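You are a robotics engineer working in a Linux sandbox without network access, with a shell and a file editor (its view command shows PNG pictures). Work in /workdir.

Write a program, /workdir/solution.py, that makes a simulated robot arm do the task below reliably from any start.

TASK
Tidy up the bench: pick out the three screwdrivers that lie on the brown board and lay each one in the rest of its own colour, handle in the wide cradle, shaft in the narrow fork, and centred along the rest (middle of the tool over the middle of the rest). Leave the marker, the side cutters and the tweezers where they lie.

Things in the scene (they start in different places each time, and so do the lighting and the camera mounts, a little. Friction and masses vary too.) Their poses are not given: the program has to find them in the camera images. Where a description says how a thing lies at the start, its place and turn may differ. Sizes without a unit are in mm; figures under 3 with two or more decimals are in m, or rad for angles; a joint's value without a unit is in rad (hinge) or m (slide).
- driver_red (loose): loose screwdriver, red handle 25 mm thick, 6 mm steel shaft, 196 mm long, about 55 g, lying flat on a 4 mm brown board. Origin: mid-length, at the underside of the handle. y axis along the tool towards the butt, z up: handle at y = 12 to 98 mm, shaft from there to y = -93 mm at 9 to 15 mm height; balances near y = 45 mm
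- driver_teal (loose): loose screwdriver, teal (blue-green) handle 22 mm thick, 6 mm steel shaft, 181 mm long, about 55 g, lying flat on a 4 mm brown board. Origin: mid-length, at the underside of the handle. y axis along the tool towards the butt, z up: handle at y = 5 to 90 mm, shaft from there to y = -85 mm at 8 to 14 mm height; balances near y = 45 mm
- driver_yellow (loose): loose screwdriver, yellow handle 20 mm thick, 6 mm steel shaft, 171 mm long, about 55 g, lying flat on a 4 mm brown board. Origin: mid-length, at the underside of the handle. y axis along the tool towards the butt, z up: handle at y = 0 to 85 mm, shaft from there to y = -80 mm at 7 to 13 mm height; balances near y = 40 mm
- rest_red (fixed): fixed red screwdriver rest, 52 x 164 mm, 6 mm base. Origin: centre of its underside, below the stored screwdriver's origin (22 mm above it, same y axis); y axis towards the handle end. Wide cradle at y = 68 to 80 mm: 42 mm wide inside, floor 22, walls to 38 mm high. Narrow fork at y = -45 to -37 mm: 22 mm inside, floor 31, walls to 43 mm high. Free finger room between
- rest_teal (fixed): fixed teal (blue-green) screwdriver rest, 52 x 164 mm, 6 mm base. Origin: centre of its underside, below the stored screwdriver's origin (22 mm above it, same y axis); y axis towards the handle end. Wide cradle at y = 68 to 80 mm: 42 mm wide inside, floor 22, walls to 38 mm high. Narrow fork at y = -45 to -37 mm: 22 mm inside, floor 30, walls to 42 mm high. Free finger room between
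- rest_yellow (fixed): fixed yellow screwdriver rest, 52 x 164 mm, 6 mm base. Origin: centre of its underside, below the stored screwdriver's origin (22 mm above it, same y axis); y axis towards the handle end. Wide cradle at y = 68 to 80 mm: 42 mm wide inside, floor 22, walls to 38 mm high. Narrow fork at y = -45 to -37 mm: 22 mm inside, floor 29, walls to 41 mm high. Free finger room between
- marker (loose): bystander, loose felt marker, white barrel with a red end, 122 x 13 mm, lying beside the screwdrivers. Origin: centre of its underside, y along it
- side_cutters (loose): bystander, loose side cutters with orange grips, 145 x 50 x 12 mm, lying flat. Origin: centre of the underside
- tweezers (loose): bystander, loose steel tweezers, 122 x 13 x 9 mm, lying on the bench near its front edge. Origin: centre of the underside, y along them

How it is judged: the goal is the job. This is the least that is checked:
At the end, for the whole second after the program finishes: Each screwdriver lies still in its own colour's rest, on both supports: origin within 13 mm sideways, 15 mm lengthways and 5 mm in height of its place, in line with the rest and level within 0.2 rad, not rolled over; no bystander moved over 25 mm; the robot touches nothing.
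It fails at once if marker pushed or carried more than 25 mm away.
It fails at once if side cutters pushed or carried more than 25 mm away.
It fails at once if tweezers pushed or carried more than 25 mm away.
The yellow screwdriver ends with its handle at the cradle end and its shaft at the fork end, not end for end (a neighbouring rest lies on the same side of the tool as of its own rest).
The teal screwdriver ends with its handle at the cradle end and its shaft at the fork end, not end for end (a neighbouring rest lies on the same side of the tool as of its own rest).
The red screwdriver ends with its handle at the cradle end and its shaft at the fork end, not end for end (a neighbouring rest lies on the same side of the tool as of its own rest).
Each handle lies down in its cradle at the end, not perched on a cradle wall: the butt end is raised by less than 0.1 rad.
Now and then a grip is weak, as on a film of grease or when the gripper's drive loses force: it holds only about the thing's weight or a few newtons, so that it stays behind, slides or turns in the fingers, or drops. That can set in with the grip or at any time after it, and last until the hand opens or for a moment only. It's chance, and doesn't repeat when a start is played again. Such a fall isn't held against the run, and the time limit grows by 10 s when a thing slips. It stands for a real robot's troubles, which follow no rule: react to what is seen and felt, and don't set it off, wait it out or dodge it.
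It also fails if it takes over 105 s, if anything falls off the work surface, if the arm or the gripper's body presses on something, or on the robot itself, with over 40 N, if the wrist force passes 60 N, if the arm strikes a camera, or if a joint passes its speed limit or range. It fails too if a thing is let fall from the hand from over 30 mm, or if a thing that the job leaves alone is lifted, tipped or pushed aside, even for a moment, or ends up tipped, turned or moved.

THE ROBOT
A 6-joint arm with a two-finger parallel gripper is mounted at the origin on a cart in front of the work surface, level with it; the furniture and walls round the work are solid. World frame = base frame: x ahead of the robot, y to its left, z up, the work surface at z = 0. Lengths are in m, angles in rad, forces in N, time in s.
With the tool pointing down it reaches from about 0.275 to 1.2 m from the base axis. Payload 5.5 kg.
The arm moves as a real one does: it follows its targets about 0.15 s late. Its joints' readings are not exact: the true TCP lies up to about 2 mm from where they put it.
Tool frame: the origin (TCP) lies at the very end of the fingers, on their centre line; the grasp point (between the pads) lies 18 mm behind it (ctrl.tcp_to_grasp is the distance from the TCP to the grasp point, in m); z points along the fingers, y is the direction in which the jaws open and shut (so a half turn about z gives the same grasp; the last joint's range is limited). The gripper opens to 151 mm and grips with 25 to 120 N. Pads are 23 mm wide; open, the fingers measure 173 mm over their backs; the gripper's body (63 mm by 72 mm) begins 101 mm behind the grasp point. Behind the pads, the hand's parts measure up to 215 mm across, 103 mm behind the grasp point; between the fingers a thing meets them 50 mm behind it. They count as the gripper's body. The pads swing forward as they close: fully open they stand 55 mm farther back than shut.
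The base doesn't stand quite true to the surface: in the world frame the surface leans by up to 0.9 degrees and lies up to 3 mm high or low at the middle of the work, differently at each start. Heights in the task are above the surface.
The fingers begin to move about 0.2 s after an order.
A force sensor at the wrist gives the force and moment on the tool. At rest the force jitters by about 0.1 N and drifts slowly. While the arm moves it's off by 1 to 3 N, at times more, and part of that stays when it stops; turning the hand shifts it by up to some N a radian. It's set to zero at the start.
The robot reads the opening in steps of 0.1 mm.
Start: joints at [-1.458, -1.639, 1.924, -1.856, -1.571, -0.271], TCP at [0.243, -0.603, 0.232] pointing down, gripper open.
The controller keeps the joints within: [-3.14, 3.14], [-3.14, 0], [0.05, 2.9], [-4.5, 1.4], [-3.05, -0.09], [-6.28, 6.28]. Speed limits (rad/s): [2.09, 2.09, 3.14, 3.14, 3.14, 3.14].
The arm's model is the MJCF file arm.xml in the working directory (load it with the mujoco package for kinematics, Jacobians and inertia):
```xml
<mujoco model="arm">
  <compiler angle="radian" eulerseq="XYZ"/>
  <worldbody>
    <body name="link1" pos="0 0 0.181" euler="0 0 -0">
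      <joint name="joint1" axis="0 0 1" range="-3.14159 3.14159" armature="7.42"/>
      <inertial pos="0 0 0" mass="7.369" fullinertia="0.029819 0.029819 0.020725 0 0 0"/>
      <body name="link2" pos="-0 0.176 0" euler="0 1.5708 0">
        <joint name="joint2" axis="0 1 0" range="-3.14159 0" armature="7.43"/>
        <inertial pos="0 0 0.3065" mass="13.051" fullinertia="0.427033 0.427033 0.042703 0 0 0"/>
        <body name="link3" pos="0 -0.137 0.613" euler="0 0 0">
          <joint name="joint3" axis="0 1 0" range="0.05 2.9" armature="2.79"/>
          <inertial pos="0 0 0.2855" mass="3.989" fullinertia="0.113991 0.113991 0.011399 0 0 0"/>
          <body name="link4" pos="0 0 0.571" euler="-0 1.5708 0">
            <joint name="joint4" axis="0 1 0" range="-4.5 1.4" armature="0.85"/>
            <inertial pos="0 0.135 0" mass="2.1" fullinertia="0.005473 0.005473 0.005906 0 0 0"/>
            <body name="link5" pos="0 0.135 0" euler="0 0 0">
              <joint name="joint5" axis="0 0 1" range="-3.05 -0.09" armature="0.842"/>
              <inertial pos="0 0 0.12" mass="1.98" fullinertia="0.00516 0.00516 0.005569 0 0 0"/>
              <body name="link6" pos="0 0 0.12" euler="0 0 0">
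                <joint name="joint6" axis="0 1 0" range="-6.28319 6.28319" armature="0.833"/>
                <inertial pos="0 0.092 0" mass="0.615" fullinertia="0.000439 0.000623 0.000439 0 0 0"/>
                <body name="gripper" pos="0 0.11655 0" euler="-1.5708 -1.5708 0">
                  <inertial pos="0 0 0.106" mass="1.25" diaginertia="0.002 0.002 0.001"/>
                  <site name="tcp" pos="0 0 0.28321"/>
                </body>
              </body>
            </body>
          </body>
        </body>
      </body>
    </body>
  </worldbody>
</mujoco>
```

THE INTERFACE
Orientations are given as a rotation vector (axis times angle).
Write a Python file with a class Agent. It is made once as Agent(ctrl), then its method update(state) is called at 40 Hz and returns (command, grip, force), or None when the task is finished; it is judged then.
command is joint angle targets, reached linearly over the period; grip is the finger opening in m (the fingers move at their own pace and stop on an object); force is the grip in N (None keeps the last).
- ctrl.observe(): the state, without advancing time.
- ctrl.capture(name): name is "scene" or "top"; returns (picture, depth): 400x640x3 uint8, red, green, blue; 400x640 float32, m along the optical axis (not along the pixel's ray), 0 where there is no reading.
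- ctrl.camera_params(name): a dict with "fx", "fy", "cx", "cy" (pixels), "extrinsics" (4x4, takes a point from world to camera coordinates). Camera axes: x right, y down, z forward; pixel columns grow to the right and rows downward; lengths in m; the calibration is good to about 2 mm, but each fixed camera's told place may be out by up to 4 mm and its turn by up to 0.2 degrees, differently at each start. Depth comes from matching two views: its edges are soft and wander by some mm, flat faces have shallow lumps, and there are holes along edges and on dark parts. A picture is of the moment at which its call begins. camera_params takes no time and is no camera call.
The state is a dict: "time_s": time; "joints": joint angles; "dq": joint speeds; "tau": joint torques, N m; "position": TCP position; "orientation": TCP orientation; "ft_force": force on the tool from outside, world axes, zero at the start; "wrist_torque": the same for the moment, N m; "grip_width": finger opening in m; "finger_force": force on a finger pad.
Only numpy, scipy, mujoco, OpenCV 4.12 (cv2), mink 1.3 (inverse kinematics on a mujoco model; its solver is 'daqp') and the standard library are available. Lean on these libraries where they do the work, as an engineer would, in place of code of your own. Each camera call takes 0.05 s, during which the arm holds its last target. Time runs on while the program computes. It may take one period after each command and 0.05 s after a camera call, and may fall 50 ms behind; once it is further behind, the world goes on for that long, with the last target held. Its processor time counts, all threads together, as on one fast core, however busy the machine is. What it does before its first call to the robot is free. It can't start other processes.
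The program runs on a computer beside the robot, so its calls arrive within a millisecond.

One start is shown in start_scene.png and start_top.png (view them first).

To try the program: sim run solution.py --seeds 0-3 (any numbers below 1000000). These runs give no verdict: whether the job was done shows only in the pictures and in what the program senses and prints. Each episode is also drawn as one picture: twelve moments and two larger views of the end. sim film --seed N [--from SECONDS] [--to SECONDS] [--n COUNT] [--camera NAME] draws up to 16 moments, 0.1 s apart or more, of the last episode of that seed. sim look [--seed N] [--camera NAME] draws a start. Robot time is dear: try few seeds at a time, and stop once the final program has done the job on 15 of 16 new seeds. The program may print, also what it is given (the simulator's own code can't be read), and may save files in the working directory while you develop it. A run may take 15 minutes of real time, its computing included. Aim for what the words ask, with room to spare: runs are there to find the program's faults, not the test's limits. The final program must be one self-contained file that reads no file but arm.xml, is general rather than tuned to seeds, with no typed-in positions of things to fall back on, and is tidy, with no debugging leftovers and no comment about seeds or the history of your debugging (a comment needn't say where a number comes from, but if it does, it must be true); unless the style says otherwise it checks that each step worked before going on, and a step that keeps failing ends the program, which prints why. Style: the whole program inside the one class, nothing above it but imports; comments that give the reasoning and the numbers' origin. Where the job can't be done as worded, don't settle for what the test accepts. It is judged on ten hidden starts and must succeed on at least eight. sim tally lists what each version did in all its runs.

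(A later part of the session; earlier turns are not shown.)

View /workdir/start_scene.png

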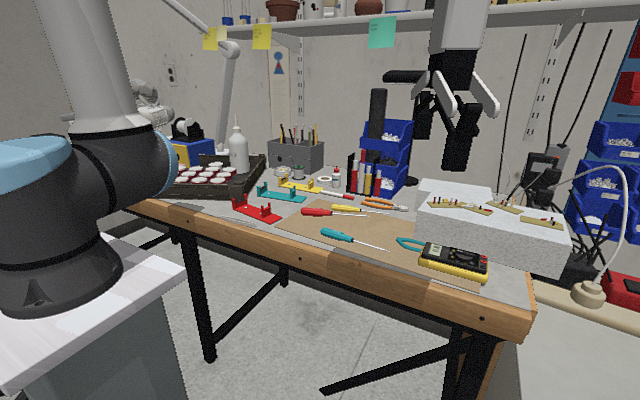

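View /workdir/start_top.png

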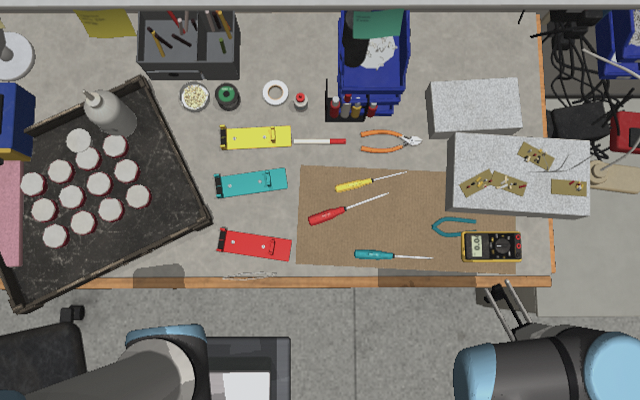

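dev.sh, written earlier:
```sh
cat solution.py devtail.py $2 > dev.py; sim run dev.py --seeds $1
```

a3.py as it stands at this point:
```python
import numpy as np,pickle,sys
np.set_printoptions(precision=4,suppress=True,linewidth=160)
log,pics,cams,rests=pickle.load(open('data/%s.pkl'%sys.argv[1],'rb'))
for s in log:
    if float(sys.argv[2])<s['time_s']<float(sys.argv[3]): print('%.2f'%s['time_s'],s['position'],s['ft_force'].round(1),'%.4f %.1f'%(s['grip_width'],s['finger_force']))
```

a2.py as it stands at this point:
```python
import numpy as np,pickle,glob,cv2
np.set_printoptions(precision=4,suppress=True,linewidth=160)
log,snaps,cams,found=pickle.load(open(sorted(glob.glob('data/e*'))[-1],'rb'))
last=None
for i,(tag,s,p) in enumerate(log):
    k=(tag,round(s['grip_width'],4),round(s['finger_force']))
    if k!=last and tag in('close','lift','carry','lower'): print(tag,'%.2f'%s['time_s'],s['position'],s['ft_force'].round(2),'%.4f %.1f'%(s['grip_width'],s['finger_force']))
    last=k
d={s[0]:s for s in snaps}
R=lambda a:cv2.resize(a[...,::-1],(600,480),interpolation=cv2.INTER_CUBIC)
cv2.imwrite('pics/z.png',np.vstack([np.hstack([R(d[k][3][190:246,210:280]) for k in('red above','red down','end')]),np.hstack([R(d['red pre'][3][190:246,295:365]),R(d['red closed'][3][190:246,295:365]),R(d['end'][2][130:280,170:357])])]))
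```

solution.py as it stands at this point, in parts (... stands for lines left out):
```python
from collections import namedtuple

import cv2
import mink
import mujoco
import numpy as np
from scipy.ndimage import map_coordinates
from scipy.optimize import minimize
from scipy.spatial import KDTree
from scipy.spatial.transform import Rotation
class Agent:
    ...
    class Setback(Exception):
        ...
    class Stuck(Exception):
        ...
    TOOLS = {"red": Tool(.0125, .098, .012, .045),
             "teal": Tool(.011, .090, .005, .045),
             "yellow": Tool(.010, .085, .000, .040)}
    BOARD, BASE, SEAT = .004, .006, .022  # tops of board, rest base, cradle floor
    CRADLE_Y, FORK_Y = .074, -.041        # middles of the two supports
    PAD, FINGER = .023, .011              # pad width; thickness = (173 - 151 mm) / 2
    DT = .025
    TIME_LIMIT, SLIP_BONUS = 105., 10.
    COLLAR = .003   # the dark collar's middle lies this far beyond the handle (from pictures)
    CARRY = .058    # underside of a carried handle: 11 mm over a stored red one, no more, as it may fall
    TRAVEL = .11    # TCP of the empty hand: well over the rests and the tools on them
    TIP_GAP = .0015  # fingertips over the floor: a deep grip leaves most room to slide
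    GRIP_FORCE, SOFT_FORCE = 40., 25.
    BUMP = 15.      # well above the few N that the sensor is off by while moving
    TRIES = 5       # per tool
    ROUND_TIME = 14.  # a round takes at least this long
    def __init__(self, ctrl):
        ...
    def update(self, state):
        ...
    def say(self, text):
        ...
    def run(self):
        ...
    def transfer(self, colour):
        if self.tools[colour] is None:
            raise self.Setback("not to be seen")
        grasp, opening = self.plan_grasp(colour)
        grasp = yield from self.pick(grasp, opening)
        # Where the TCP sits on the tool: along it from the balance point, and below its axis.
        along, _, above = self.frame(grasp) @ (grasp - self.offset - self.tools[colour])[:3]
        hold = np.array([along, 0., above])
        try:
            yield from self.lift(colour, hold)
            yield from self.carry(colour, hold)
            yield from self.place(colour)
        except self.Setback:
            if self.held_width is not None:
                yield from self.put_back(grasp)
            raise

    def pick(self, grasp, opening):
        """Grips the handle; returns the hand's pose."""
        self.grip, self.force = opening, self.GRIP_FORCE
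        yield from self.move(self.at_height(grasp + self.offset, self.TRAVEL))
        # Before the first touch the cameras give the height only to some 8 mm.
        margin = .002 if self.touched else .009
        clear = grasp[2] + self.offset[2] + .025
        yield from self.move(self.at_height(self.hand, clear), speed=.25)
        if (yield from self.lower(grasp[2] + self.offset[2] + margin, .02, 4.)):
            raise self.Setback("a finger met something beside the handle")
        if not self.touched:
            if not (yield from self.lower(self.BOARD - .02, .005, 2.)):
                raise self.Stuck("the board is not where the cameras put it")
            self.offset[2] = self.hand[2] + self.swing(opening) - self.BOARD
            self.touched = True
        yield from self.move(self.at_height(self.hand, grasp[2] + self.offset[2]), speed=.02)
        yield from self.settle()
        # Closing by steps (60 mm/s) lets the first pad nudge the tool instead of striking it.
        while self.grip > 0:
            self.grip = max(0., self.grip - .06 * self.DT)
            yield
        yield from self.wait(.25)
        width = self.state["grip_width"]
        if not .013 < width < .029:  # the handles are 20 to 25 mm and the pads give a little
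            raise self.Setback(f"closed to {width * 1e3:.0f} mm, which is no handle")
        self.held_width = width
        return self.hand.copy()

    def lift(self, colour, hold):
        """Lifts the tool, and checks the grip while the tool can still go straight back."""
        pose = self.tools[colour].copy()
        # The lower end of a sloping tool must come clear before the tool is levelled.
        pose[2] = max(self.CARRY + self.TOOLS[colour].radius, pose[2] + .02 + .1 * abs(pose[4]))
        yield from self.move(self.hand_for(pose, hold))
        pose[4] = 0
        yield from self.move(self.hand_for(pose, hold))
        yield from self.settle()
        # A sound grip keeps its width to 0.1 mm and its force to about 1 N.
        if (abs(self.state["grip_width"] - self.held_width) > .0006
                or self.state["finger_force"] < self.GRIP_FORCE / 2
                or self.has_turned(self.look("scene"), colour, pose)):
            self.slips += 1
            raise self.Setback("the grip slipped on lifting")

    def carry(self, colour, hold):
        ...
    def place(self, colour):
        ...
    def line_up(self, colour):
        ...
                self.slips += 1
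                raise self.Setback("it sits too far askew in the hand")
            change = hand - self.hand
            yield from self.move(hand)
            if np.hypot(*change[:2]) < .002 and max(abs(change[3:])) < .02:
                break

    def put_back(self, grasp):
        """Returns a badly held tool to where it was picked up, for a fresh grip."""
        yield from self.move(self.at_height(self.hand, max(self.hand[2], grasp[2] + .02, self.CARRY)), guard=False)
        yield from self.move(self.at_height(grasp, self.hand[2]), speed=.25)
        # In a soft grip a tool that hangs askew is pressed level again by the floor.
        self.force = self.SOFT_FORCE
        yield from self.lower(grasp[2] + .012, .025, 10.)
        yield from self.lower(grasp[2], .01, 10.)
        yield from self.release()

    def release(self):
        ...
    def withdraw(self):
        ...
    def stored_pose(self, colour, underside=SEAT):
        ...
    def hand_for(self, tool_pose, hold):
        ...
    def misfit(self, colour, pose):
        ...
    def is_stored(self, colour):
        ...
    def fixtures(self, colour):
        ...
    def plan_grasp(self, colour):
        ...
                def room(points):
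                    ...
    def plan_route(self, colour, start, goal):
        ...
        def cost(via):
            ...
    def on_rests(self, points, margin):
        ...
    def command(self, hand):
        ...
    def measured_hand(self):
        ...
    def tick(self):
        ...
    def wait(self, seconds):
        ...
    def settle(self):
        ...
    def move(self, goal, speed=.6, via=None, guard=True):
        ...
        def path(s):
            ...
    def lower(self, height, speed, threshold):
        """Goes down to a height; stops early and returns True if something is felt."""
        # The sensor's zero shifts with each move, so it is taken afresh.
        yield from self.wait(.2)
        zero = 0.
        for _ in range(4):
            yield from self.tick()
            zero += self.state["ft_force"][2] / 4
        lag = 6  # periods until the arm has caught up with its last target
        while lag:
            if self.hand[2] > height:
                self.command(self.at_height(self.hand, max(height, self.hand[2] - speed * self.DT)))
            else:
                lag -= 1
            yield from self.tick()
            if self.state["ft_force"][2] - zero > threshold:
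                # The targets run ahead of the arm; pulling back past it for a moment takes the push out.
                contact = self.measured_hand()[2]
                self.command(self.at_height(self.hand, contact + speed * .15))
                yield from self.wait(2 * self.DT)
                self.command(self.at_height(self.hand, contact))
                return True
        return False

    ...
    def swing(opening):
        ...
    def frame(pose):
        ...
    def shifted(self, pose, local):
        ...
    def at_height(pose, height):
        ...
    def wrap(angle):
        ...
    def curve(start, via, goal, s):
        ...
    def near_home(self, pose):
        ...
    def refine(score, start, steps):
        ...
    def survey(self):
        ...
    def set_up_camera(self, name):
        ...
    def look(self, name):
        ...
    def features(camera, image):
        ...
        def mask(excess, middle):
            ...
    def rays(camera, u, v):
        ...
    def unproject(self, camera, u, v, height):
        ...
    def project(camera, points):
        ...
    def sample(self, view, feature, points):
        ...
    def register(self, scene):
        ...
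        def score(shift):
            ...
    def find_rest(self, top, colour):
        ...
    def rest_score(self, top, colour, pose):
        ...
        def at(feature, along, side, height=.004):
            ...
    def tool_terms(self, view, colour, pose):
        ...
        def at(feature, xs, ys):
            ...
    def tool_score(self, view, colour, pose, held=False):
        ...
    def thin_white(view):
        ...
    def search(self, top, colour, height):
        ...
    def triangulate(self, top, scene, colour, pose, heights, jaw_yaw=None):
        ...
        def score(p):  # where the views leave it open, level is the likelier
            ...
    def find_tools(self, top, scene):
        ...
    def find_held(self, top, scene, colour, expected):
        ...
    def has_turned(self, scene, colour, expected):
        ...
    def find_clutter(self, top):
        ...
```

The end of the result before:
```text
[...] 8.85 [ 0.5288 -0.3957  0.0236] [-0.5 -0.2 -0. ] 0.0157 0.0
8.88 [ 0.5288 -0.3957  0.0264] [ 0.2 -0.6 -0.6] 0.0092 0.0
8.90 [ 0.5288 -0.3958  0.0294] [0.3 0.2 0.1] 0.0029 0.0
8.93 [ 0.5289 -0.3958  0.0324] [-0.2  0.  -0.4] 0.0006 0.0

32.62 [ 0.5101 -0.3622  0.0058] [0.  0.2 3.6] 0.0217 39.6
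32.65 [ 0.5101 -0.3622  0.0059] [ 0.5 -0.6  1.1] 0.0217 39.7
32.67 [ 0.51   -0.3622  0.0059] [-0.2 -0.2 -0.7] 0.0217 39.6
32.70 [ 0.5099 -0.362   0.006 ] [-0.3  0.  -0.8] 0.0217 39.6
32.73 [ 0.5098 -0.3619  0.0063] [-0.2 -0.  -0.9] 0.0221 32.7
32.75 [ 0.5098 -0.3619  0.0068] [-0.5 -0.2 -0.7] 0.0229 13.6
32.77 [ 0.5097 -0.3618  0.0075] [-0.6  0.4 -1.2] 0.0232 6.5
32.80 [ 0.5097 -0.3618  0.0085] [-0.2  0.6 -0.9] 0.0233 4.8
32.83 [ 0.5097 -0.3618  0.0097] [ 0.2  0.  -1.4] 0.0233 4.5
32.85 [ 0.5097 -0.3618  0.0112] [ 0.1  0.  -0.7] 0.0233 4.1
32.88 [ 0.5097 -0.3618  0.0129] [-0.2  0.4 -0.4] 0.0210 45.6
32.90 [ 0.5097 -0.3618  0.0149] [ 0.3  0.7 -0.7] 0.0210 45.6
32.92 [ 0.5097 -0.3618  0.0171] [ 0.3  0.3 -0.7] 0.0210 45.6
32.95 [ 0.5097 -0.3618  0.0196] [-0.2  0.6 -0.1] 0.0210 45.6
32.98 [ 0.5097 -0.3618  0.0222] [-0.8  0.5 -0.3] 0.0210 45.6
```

```bash
cd /workdir; python - <<'E'
s=open('solution.py').read()
def rep(a,b):
    global s
    assert s.count(a)==1,a
    s=s.replace(a,b)
rep('''                yield from self.wait(2 * self.DT)
                self.command(self.at_height(self.hand, contact))
''','''                yield from self.wait(3 * self.DT)
                self.command(self.at_height(self.hand, contact))
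                yield from self.wait(.15)
''')
rep("grasp[2] + self.offset[2]), speed=.02)","grasp[2] + self.offset[2]), speed=.02, guard=False)")
rep('''        yield from self.move(self.hand_for(pose, hold))
        pose[4] = 0
        yield from self.move(self.hand_for(pose, hold))
        yield from self.settle()
        # A sound grip keeps its width to 0.1 mm and its force to about 1 N.
        if (abs(self.state["grip_width"] - self.held_width) > .0006
                or self.state["finger_force"] < self.GRIP_FORCE / 2
                or self.has_turned(self.look("scene"), colour, pose)):
            self.slips += 1
            raise self.Setback("the grip slipped on lifting")
''','''        level = np.r_[pose[:4], 0]
        for _ in chain(self.move(self.hand_for(pose, hold)), self.move(self.hand_for(level, hold)), self.settle()):
            yield
            # A sound grip keeps its width to 0.1 mm and its force to about 1 N.
            if (abs(self.state["grip_width"] - self.held_width) > .0006
                    or self.state["finger_force"] < self.GRIP_FORCE / 2):
                self.slips += 1
                raise self.Setback("the grip went weak on lifting")
        if self.has_turned(self.look("scene"), colour, level):
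            self.slips += 1
            raise self.Setback("it turned in the fingers")
''')
rep("from collections import namedtuple\n","from collections import namedtuple\nfrom itertools import chain\n")
rep('''        yield from self.move(self.at_height(self.hand, max(self.hand[2], grasp[2] + .02, self.CARRY)), guard=False)
        yield from self.move(self.at_height(grasp, self.hand[2]), speed=.25)
''','''        if np.hypot(*(self.hand - grasp)[:2]) > .02:
            height = max(self.hand[2], grasp[2] + .02, self.CARRY)
            yield from self.move(self.at_height(self.hand, height), guard=False)
            above = self.at_height(grasp, height)
            yield from self.move(above, speed=.25, via=self.plan_route(colour, self.hand, above))
''')
rep("def put_back(self, grasp)","def put_back(self, colour, grasp)");rep("self.put_back(grasp)","self.put_back(colour, grasp)")
open('solution.py','w').write(s)
E
cat > droptail.py <<'E'

Dev=Agent
class Agent(Dev):
    ndrop=0
    def carry(s,c,hold):
        s.ndrop+=1
        if s.ndrop not in (1,4): 
            yield from super().carry(c,hold); return
        rng=np.random.default_rng(int(s.cameras['top']['eye'][0]*1e6)+s.ndrop); f=rng.uniform(.2,.92)
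        a=s.hand.copy(); g=s.stored_pose(c); D=np.hypot(*(g-a)[:2]); n=0
        for _ in super().carry(c,hold):
            if np.hypot(*(g-s.hand)[:2])<(1-f)*D:
                n+=1; s.grip=s.held_width+.004 if n<10 else 0
                if n==1: s.say(f'  DROP {f:.2f}')
            yield
        s.grip=0
E
sh dev.sh 10-13 droptail.py
```

```text
seed 10: ran (100.07 s, 2.38 s of it while the program computed)
  peaks (forces smoothed over 0.04 s; joint_speed as a share of its limit): {'wrist_N': 12.68, 'joint_speed': 0.63}
  printed:
      7.2 s    peak 17 N
      7.3 s    lower v=0.005 contact=True above limit 14.8
     12.4 s    DROP 0.69
     12.6 s    grip 0.0243 0 at h 0.058
     12.9 s    grip 0.0193 0 at h 0.058
     12.9 s    grip 0.0153 0 at h 0.058
     12.9 s    grip 0.0113 0 at h 0.058
     12.9 s    grip 0.0073 0 at h 0.058
     13.0 s    grip 0.0033 0 at h 0.058
     13.0 s  red: slipped out of the fingers
     16.0 s    red:[ 0.643 -0.086  0.016  1.474  0.   ] teal:[ 0.535 -0.315  0.015  1.809  0.   ] yellow:[ 0.408 -0.345  0.014  1.507  0.   ]
     22.4 s    grip 0.0235 26 at h 0.006
     23.8 s  red: the grip went weak on lifting
     26.8 s    red:[ 0.643 -0.086  0.016  1.482  0.   ] teal:[ 0.535 -0.315  0.015  1.809  0.   ] yellow:[ 0.408 -0.345  0.014  1.507  0.   ]
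     35.5 s    held red [ 0.0011  0.0014 -0.0066  0.     -0.0028] off [ 0.      0.     -0.0013] w 0.0226
     39.4 s    lower v=0.007 contact=True above limit 1.9
     43.1 s    red:[-1.3  0.1  0.6] teal:[ 0.535 -0.315  0.015  1.809  0.   ] yellow:[ 0.408 -0.345  0.014  1.507  0.   ]
     51.7 s    held teal [ 0.0009  0.0015  0.0013  0.     -0.0003] off [-0.0009  0.0001 -0.0013] w 0.0190
     55.2 s    lower v=0.007 contact=True above limit 4.1
     58.5 s    red:[-1.3  0.1  0.6] teal:[0.2 0.4 0.1] yellow:[ 0.408 -0.345  0.014  1.508  0.   ]
     66.1 s    DROP 0.75
     66.3 s    grip 0.0190 1 at h 0.058
     66.4 s    grip 0.0206 0 at h 0.058
     66.5 s    grip 0.0179 0 at h 0.058
     66.6 s    grip 0.0142 0 at h 0.058
     66.6 s    grip 0.0102 0 at h 0.058
     66.6 s    grip 0.0062 0 at h 0.058
     66.6 s    grip 0.0022 0 at h 0.058
     66.7 s  yellow: slipped out of the fingers
     69.2 s    red:[-1.3  0.1  0.6] teal:[0.2 0.4 0.1] yellow:[ 0.452 -0.11   0.028  1.238 -0.251]
     77.4 s    grip 0.0175 27 at h 0.060
     80.3 s    lower v=0.01 contact=True above limit 3.9
     80.8 s  yellow: it turned in the fingers
     83.5 s    red:[-1.3  0.1  0.6] teal:[0.2 0.3 0.1] yellow:[ 0.455 -0.116  0.014  1.126  0.   ]
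     91.7 s    held yellow [-0.0006 -0.0001  0.0004  0.     -0.0018] off [-0.0019 -0.     -0.0013] w 0.0174
     95.3 s    lower v=0.007 contact=True above limit 2.9
     98.5 s    red:[-1.3  0.1  0.6] teal:[0.2 0.3 0.1] yellow:[-0.8  0.5 -1.2]
     98.5 s  all three screwdrivers are seen in their rests
    r0.3684
seed 11: ran (74.15 s, 2.15 s of it while the program computed)
  peaks (forces smoothed over 0.04 s; joint_speed as a share of its limit): {'wrist_N': 11.71, 'joint_speed': 0.5}
  printed:
      5.5 s    peak 16 N
      5.6 s    lower v=0.005 contact=True above limit 23.0
     10.4 s    DROP 0.48
     10.6 s    grip 0.0217 0 at h 0.066
     10.8 s    grip 0.0167 0 at h 0.066
     10.9 s    grip 0.0127 0 at h 0.066
     10.9 s    grip 0.0087 0 at h 0.066
     10.9 s    grip 0.0047 0 at h 0.066
     10.9 s  teal: slipped out of the fingers
     13.6 s    red:[ 0.46  -0.313  0.016  1.723  0.   ] teal:[ 0.502 -0.16   0.015  1.473  0.   ] yellow:[ 0.545 -0.311  0.014  1.619  0.   ]
     22.5 s    held teal [-0.0023  0.0015 -0.0039  0.      0.0085] off [0.     0.     0.0063] w 0.0188
     23.2 s    held teal [-0.0005  0.0013 -0.0002  0.      0.0044] off [ 0.0024 -0.0003  0.0063] w 0.0188
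     26.6 s    lower v=0.007 contact=True above limit 4.8
     30.1 s    red:[ 0.46  -0.313  0.016  1.723  0.   ] teal:[-0.9  0.4 -0.6] yellow:[ 0.545 -0.311  0.014  1.619  0.   ]
     38.8 s    held yellow [0.     0.0021 0.0008 0.     0.0214] off [ 0.0031 -0.0004  0.0063] w 0.0164
     39.5 s    held yellow [ 0.0001  0.0004 -0.0008  0.      0.0096] off [ 0.003  -0.0004  0.0063] w 0.0164
     43.0 s    lower v=0.007 contact=True above limit 3.8
     46.4 s    red:[ 0.46  -0.313  0.016  1.723  0.   ] teal:[-0.9  0.3 -0.6] yellow:[-0.6  0.5  0.4]
     53.3 s    grip 0.0229 14 at h 0.066
     53.4 s    grip 0.0204 46 at h 0.066
     54.0 s    DROP 0.80
     54.2 s    grip 0.0232 9 at h 0.066
     54.3 s    grip 0.0253 0 at h 0.066
     54.5 s    grip 0.0230 0 at h 0.066
     54.5 s    grip 0.0193 0 at h 0.066
     54.5 s    grip 0.0153 0 at h 0.066
     54.5 s    grip 0.0113 0 at h 0.066
     54.6 s    grip 0.0073 0 at h 0.066
     54.6 s    grip 0.0033 0 at h 0.066
     54.6 s  red: slipped out of the fingers
     57.2 s    red:[ 0.408 -0.12   0.016  2.219  0.   ] teal:[-0.9  0.3 -0.6] yellow:[-0.6  0.7  0.4]
     65.7 s    held red [-0.0016  0.0011  0.0009  0.     -0.0147] off [ 0.0029 -0.0004  0.0063] w 0.0230
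     69.4 s    lower v=0.007 contact=True above limit 3.3
     72.6 s    red:[-1.3 -0.4 -1.2] teal:[-0.9  0.3 -0.6] yellow:[-0.6  0.3  0.4]
     72.6 s  all three screwdrivers are seen in their rests
    r0.3362
seed 12: ran (104.7 s, 2.58 s of it while the program computed)
  peaks (forces smoothed over 0.04 s; joint_speed as a share of its limit): {'wrist_N': 21.24, 'joint_speed': 0.51}
  printed:
      8.1 s    peak 16 N
      8.2 s    lower v=0.005 contact=True above limit 10.0
     13.6 s    DROP 0.77
     13.8 s    grip 0.0243 0 at h 0.053
     14.1 s    grip 0.0193 0 at h 0.053
     14.1 s    grip 0.0153 0 at h 0.053
     14.2 s    grip 0.0113 0 at h 0.053
     14.2 s    grip 0.0073 0 at h 0.053
     14.2 s    grip 0.0033 0 at h 0.053
     14.2 s  red: slipped out of the fingers
     17.2 s    red:[ 0.619 -0.069  0.02   1.629  0.054] teal:[ 0.513 -0.348  0.015  1.668  0.   ] yellow:[ 0.573 -0.393  0.014  1.479  0.   ]
     26.3 s    held red [-0.0017  0.0025 -0.0065  0.     -0.0389] off [ 0.      0.     -0.0062] w 0.0226
     27.1 s    held red [-0.0001  0.0003  0.0002  0.     -0.0399] off [ 0.0019 -0.0002 -0.0062] w 0.0226
     30.1 s    lower v=0.007 contact=True above limit 7.1
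     33.7 s    red:[-2.5 -3.4 -0.2] teal:[ 0.513 -0.348  0.015  1.668  0.   ] yellow:[ 0.573 -0.393  0.014  1.479  0.   ]
     42.7 s    held teal [0.0016 0.0018 0.001  0.     0.0136] off [ 0.0021 -0.0003 -0.0062] w 0.0190
     43.4 s    held teal [-0.     -0.0004  0.0004  0.      0.0107] off [ 0.0008 -0.0001 -0.0062] w 0.0190
     46.7 s    lower v=0.007 contact=True above limit 5.0
     50.1 s    red:[-2.5 -3.4 -0.2] teal:[-1.4 -0.7 -0.9] yellow:[ 0.573 -0.393  0.014  1.48   0.   ]
     58.5 s    DROP 0.86
     58.7 s    grip 0.0190 1 at h 0.053
     59.0 s    grip 0.0141 0 at h 0.053
     59.0 s    grip 0.0101 0 at h 0.053
     59.0 s    grip 0.0061 0 at h 0.053
     59.1 s    grip 0.0021 0 at h 0.053
     59.1 s  yellow: slipped out of the fingers
     61.7 s    red:[-2.5 -3.4 -0.2] teal:[-1.4 -0.7 -0.9] yellow:[ 0.52  -0.105  0.014  1.796  0.   ]
     67.6 s    peak 22 N
     68.6 s    peak 22 N
     68.8 s    lower v=0.01 contact=True above limit 0.5
     69.2 s  yellow: bumped into something
     72.0 s    red:[-2.5 -3.4 -0.2] teal:[-1.4 -0.7 -0.9] yellow:[ 0.521 -0.105  0.014  1.771  0.   ]
     78.0 s    peak 21 N
     78.3 s    grip 0.0192 13 at h 0.002
     79.5 s  yellow: bumped into something
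     82.3 s    red:[-2.5 -3.4 -0.2] teal:[-1.4 -0.7 -0.9] yellow:[ 0.521 -0.104  0.014  1.758  0.   ]
     88.3 s    peak 21 N
     89.3 s    peak 20 N
     89.4 s    lower v=0.01 contact=True above limit 0.5
     89.9 s  yellow: bumped into something
     92.8 s    red:[-2.5 -3.4 -0.2] teal:[-1.4 -0.7 -1. ] yellow:[ 0.522 -0.104  0.014  1.739  0.   ]
     98.6 s    peak 23 N
     99.6 s    peak 23 N
     99.8 s    lower v=0.01 contact=True above limit 0.5
    100.3 s  yellow: bumped into something
    103.1 s    red:[-2.5 -3.4 -0.2] teal:[-1.4 -0.7 -1. ] yellow:[ 0.523 -0.104  0.014  1.711  0.   ]
    103.1 s  giving up: yellow is not in its rest after 5 tries
    r0.3341
seed 13: ran (76.8 s, 1.75 s of it while the program computed)
  peaks (forces smoothed over 0.04 s; joint_speed as a share of its limit): {'wrist_N': 12.92, 'joint_speed': 0.56}
  printed:
      7.2 s    lower v=0.005 contact=True above limit 14.7
     13.0 s    DROP 0.86
     13.3 s    grip 0.0243 0 at h 0.058
     13.5 s    grip 0.0193 0 at h 0.058
     13.5 s    grip 0.0153 0 at h 0.058
     13.6 s    grip 0.0113 0 at h 0.058
     13.6 s    grip 0.0073 0 at h 0.058
     13.6 s    grip 0.0033 0 at h 0.058
     13.6 s  red: slipped out of the fingers
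     16.7 s    red:[ 0.597 -0.072  0.016  1.281  0.   ] teal:[ 0.481 -0.312  0.015  1.426  0.   ] yellow:[ 0.528 -0.363  0.014  1.319  0.   ]
     25.4 s    held red [ 0.0029  0.002  -0.0049  0.     -0.0097] off [ 0.      0.     -0.0015] w 0.0226
     26.2 s    held red [-0.0004 -0.0007  0.0005  0.     -0.0088] off [-0.0026  0.0002 -0.0015] w 0.0226
     29.6 s    lower v=0.007 contact=True above limit 4.0
     33.3 s    red:[-1.5  0.2 -1.8] teal:[ 0.481 -0.312  0.015  1.426  0.   ] yellow:[ 0.528 -0.363  0.014  1.319  0.   ]
     42.1 s    held teal [0.0005 0.0017 0.0035 0.     0.0344] off [-0.0023  0.0002 -0.0015] w 0.0190
     45.2 s    lower v=0.007 contact=True above limit 7.1
     48.6 s    red:[-1.5  0.2 -1.8] teal:[-0.5 -0.2 -0.1] yellow:[ 0.528 -0.363  0.014  1.319  0.   ]
     56.8 s    DROP 0.80
     57.0 s    grip 0.0190 1 at h 0.058
     57.2 s    grip 0.0141 0 at h 0.058
     57.3 s    grip 0.0101 0 at h 0.058
     57.3 s    grip 0.0061 0 at h 0.058
     57.3 s    grip 0.0021 0 at h 0.058
     57.3 s  yellow: slipped out of the fingers
     59.9 s    red:[-1.5  0.3 -1.7] teal:[-0.6 -0.2 -0.2] yellow:[ 0.419 -0.077  0.021  2.046 -0.192]
     65.3 s    peak 17 N
     68.9 s    held yellow [ 0.0002  0.0011 -0.0006  0.      0.0025] off [-0.0025  0.0002 -0.0015] w 0.0211
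     72.1 s    lower v=0.007 contact=True above limit 6.2
     75.3 s    red:[-1.5  0.2 -1.8] teal:[-0.5 -0.2 -0.2] yellow:[-1.3 -3.8 -1. ]
     75.3 s  all three screwdrivers are seen in their rests
    r0.3775
seed 10 drawn, picture: /workdir/pics/film_18_10.png
seed 11 drawn, picture: /workdir/pics/film_18_11.png
seed 12 drawn, picture: /workdir/pics/film_18_12.png
seed 13 drawn, picture: /workdir/pics/film_18_13.png
4 run
```

```bash
cd /workdir; cat > a4.py <<'E'
import numpy as np,pickle,sys,cv2
from solution import Agent
rows=[]
for arg in sys.argv[1:]:
    n,t=arg.split(':'); t=float(t)
    log,pics,cams,rests=pickle.load(open('data/%s.pkl'%n,'rb'))
    c=np.mean([r[:3] for r in rests.values()],0); row=[]
    for name,w,h,k in(('top',64,80,4),('scene',72,45,4)):
        p=min([p for p in pics if p[1]==name],key=lambda p:abs(p[0]-t)); im=cv2.imdecode(p[2],1)[...,::-1]
        u,v=map(int,Agent.project(cams[name],c.copy()))
        a=cv2.resize(im[v-h:v+h,u-w:u+w],None,fx=k*(1 if name=='top' else 1),fy=k,interpolation=cv2.INTER_CUBIC); a=np.ascontiguousarray(a)
        cv2.putText(a,arg,(5,15),0,.5,(255,255,255)); row.append(np.pad(a,((0,0),(0,576-a.shape[1]),(0,0))))
    rows.append(np.vstack(row))
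while len(rows)%4: rows.append(rows[0]*0)
cv2.imwrite('pics/z.png',np.vstack([np.hstack(rows[i:i+4]) for i in range(0,len(rows),4)]))
E
python a4.py r0.3684:16 r0.3684:69 r0.3684:99 r0.3362:73 r0.3341:17 r0.3341:61.7 r0.3775:60 r0.3775:76; python a3.py r0.3341 66.2 67.7 | awk 'NR%3==0'
```

View /workdir/pics/z.png

```text
66.28 [ 0.519  -0.0989  0.0092] [-0.1  0.3 -0.2] 0.0379 0.0
66.35 [ 0.519  -0.0989  0.0086] [-0.4 -0.   0. ] 0.0379 0.0
66.42 [ 0.519  -0.0989  0.0083] [-0.5  0.   0.1] 0.0379 0.0
66.50 [ 0.519  -0.0989  0.0082] [-0.4 -0.  -0. ] 0.0379 0.0
66.58 [ 0.519  -0.0989  0.0082] [-0.3  0.3  0. ] 0.0379 0.0
66.65 [ 0.519  -0.0989  0.0081] [-0.4  0.3  0.1] 0.0379 0.0
66.72 [ 0.519  -0.0989  0.0081] [-0.3  0.1  0.2] 0.0379 0.0
66.80 [ 0.519  -0.0989  0.0081] [-0.3  0.1 -0.2] 0.0353 0.0
66.88 [ 0.519  -0.0989  0.0081] [-0.4  0.  -0. ] 0.0309 0.0
66.95 [ 0.519  -0.0989  0.0081] [-0.5  0.2  0. ] 0.0264 0.0
67.03 [ 0.519  -0.0989  0.0081] [-0.6  0.1 -0.1] 0.0218 0.0
67.10 [ 0.5192 -0.099   0.0084] [-8.4  3.8 17.9] 0.0181 29.3
67.17 [ 0.5192 -0.099   0.0085] [-7.7  3.1 16.5] 0.0172 39.0
67.25 [ 0.5192 -0.0991  0.0086] [-7.7  3.3 16.1] 0.0172 39.1
67.33 [ 0.5192 -0.099   0.0085] [-7.6  3.3 16.2] 0.0172 39.1
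67.40 [ 0.5192 -0.0991  0.0085] [-7.7  3.1 16.1] 0.0172 39.1
67.47 [ 0.5192 -0.0991  0.0086] [-7.6  3.2 16.1] 0.0172 39.1
67.55 [ 0.5192 -0.0991  0.0086] [-6.8  2.8 14.7] 0.0172 39.1
67.62 [ 0.519  -0.099   0.0088] [-3.8 -0.7  0.2] 0.0170 39.9
```

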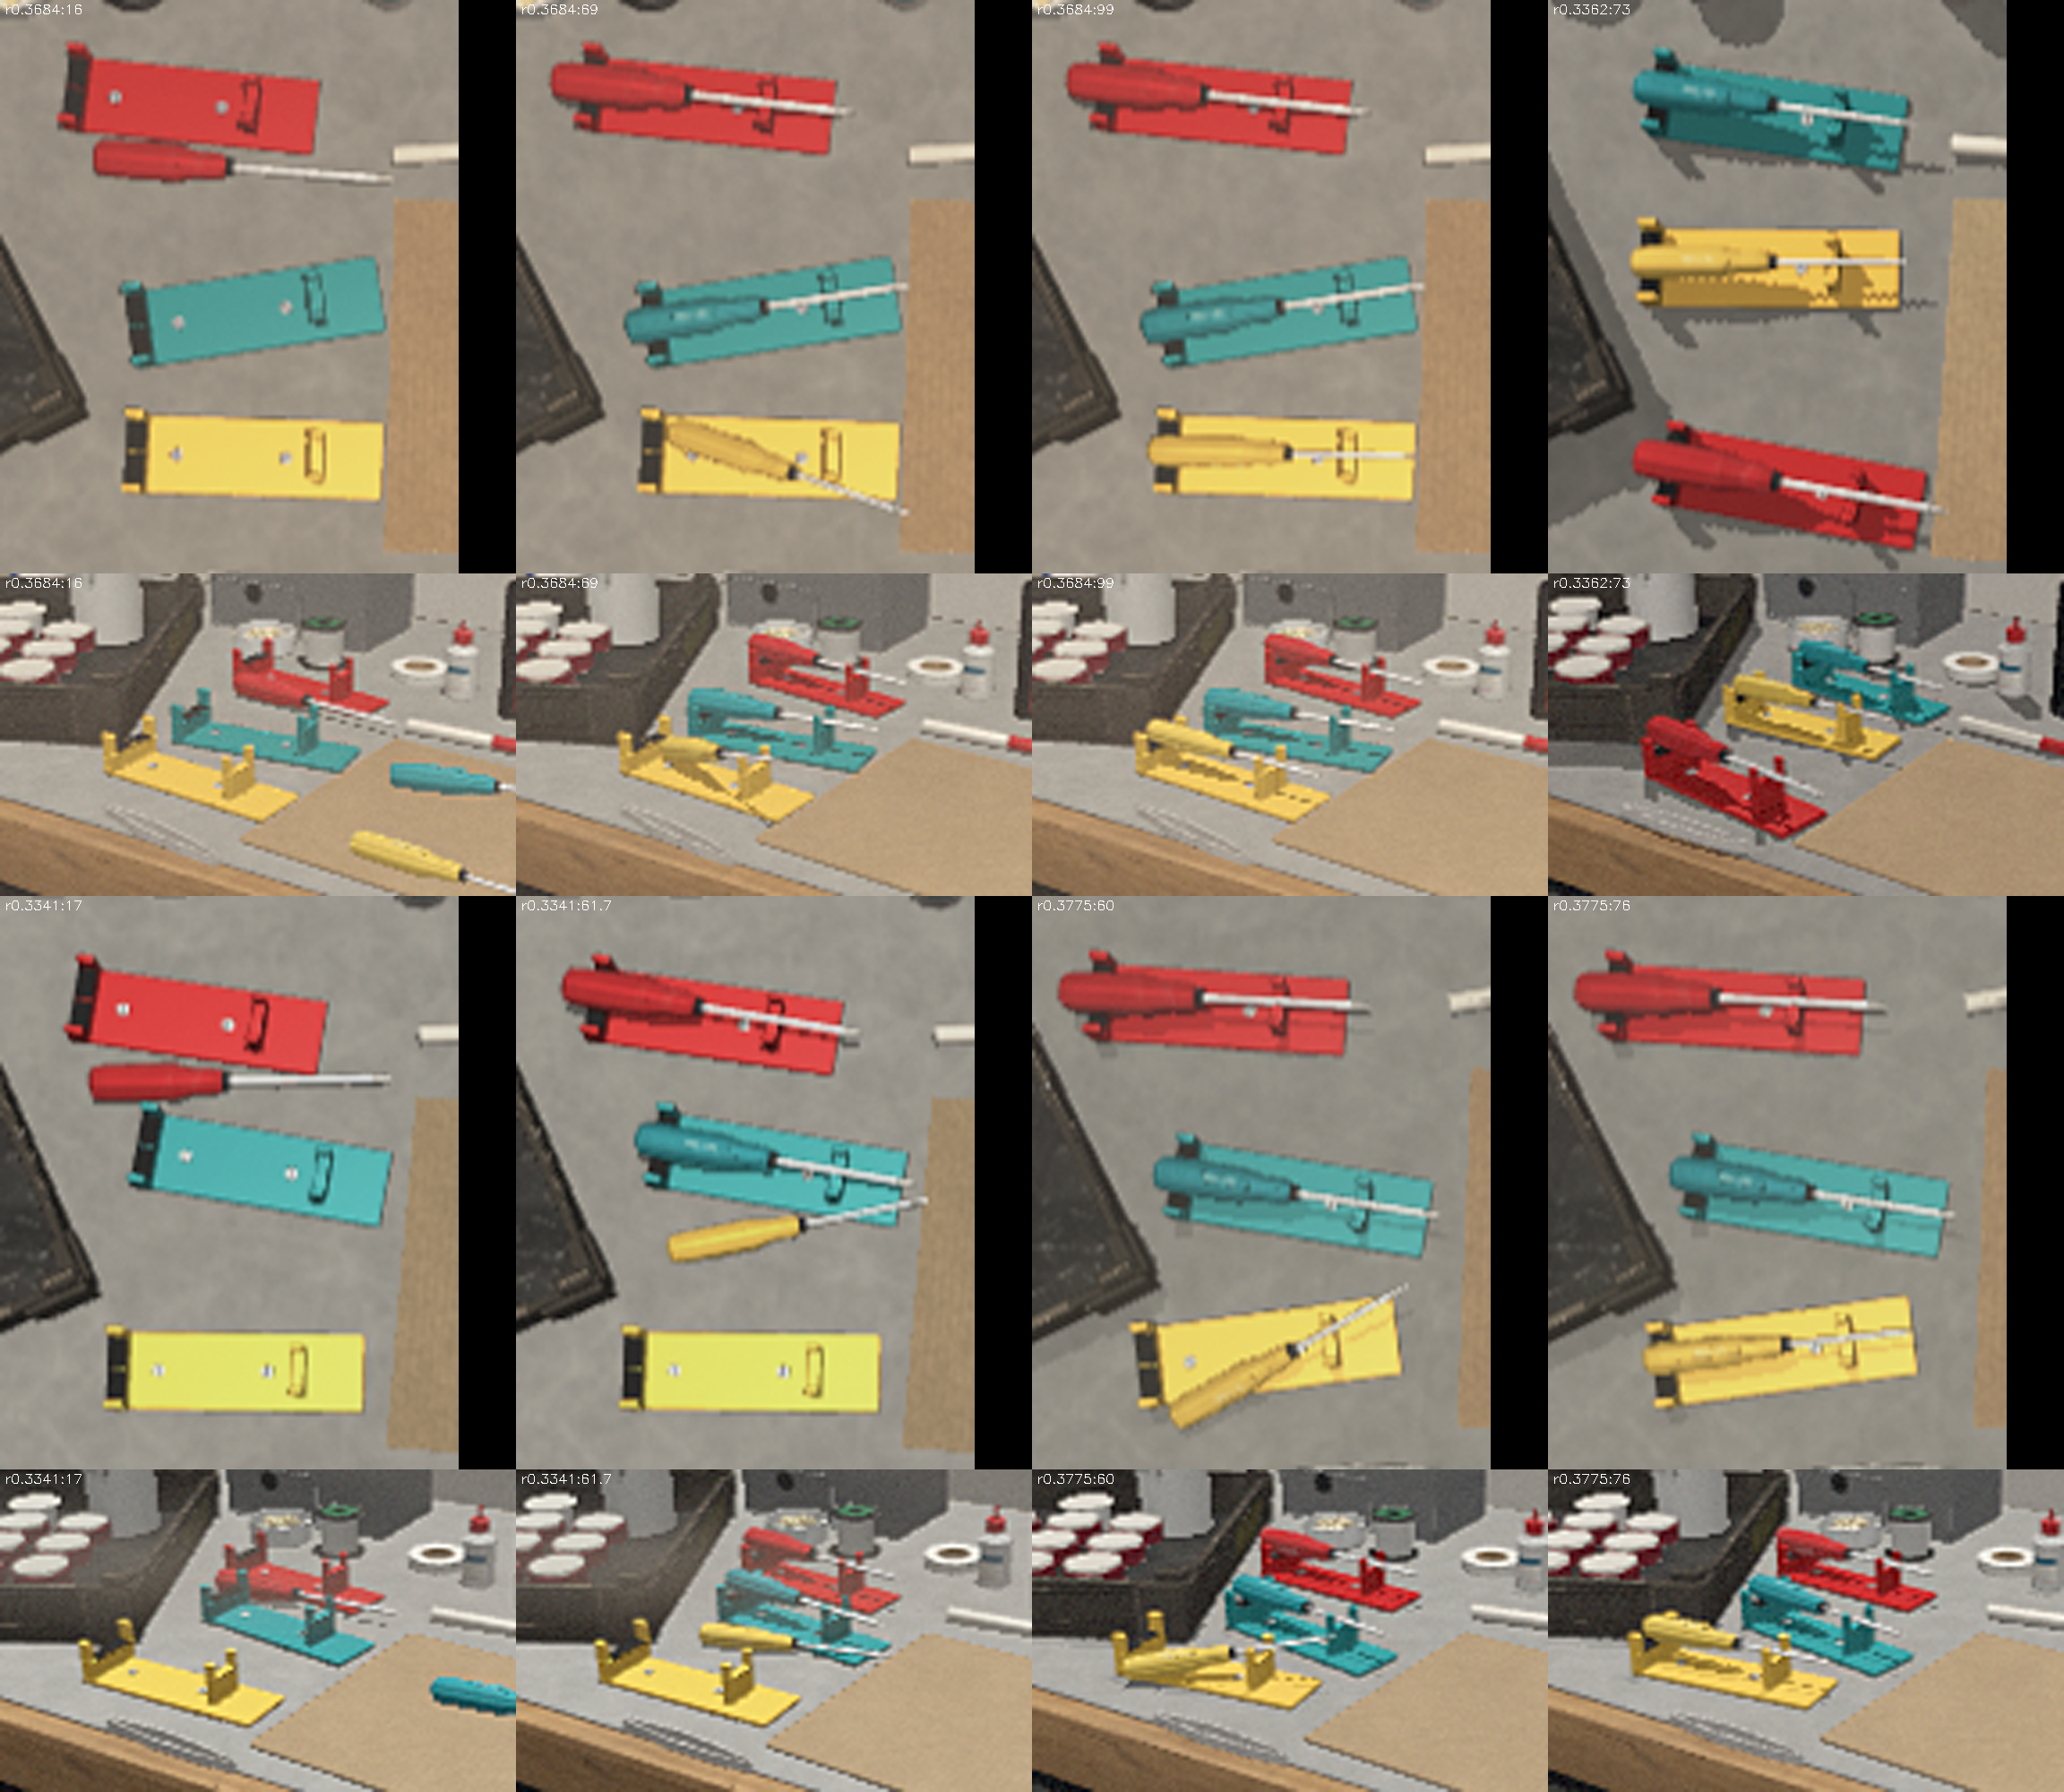

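```bash
cd /workdir; cat > a5.py <<'E'
import numpy as np,pickle,sys,cv2,glob
from solution import Agent
np.set_printoptions(precision=2,suppress=True,linewidth=200)
def load(f):
    log,pics,cams,rests=pickle.load(open(f,'rb'))
    a=Agent.__new__(Agent); a.cameras=cams; a.rests=rests; a.tools={}; a.home=np.array([0,0,0,1.95,0]); a.state={'time_s':0}
    looks=[]
    for p,q in zip(pics,pics[1:]):
        if p[1]=='top' and q[1]=='scene':
            st=min(log,key=lambda s:abs(s['time_s']-p[0]))
            if st['position'][1]<-.59: looks.append((p[0],cv2.imdecode(p[2],1),cv2.imdecode(q[2],1)))
    return a,looks
def strip(a,im,cam,c,p):
    t=a.TOOLS[c]; al=a.frame(p)[0]; ac=np.cross(al,p[:3]-cam['eye']); ac/=np.linalg.norm(ac)
    ys=np.linspace(t.butt+.005,-.02,190)-t.balance; xs=np.linspace(-.017,.017,52)
    u,v=a.project(cam,p[:3]+xs[:,None,None]*ac+ys[:,None]*al)
    return cv2.remap(im,u.astype('f4'),v.astype('f4'),cv2.INTER_CUBIC)[...,::-1]
if __name__=='__main__':
  cells=[]
  for n in sys.argv[1:]:
    a,looks=load('data/%s.pkl'%n); last={}
    for t,ti,si in looks:
        top,sc=a.features(a.cameras['top'],ti),a.features(a.cameras['scene'],si); a.find_tools(top,sc)
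        for c,p in a.tools.items():
            if p is None or (c in last and np.abs(p-last[c])[:2].max()<.002): continue
            last[c]=p
            im=np.vstack([np.zeros((14,190,3),'u1'),strip(a,ti,a.cameras['top'],c,p),strip(a,si,a.cameras['scene'],c,p)])
            cv2.putText(im,'%s %.0f'%(n,t)+(' r%s'%a.rolls[c] if hasattr(a,'rolls') else ''),(0,11),0,.4,(255,255,255)); cells.append(im)
  while len(cells)%7: cells.append(cells[0]*0)
  cv2.imwrite('pics/z.png',cv2.resize(np.vstack([np.hstack(cells[i:i+7]) for i in range(0,len(cells),7)]),None,fx=1.4,fy=1.4))
E
python a5.py r0.3684 r0.3362 r0.3341 r0.3775
```

View /workdir/pics/z.png

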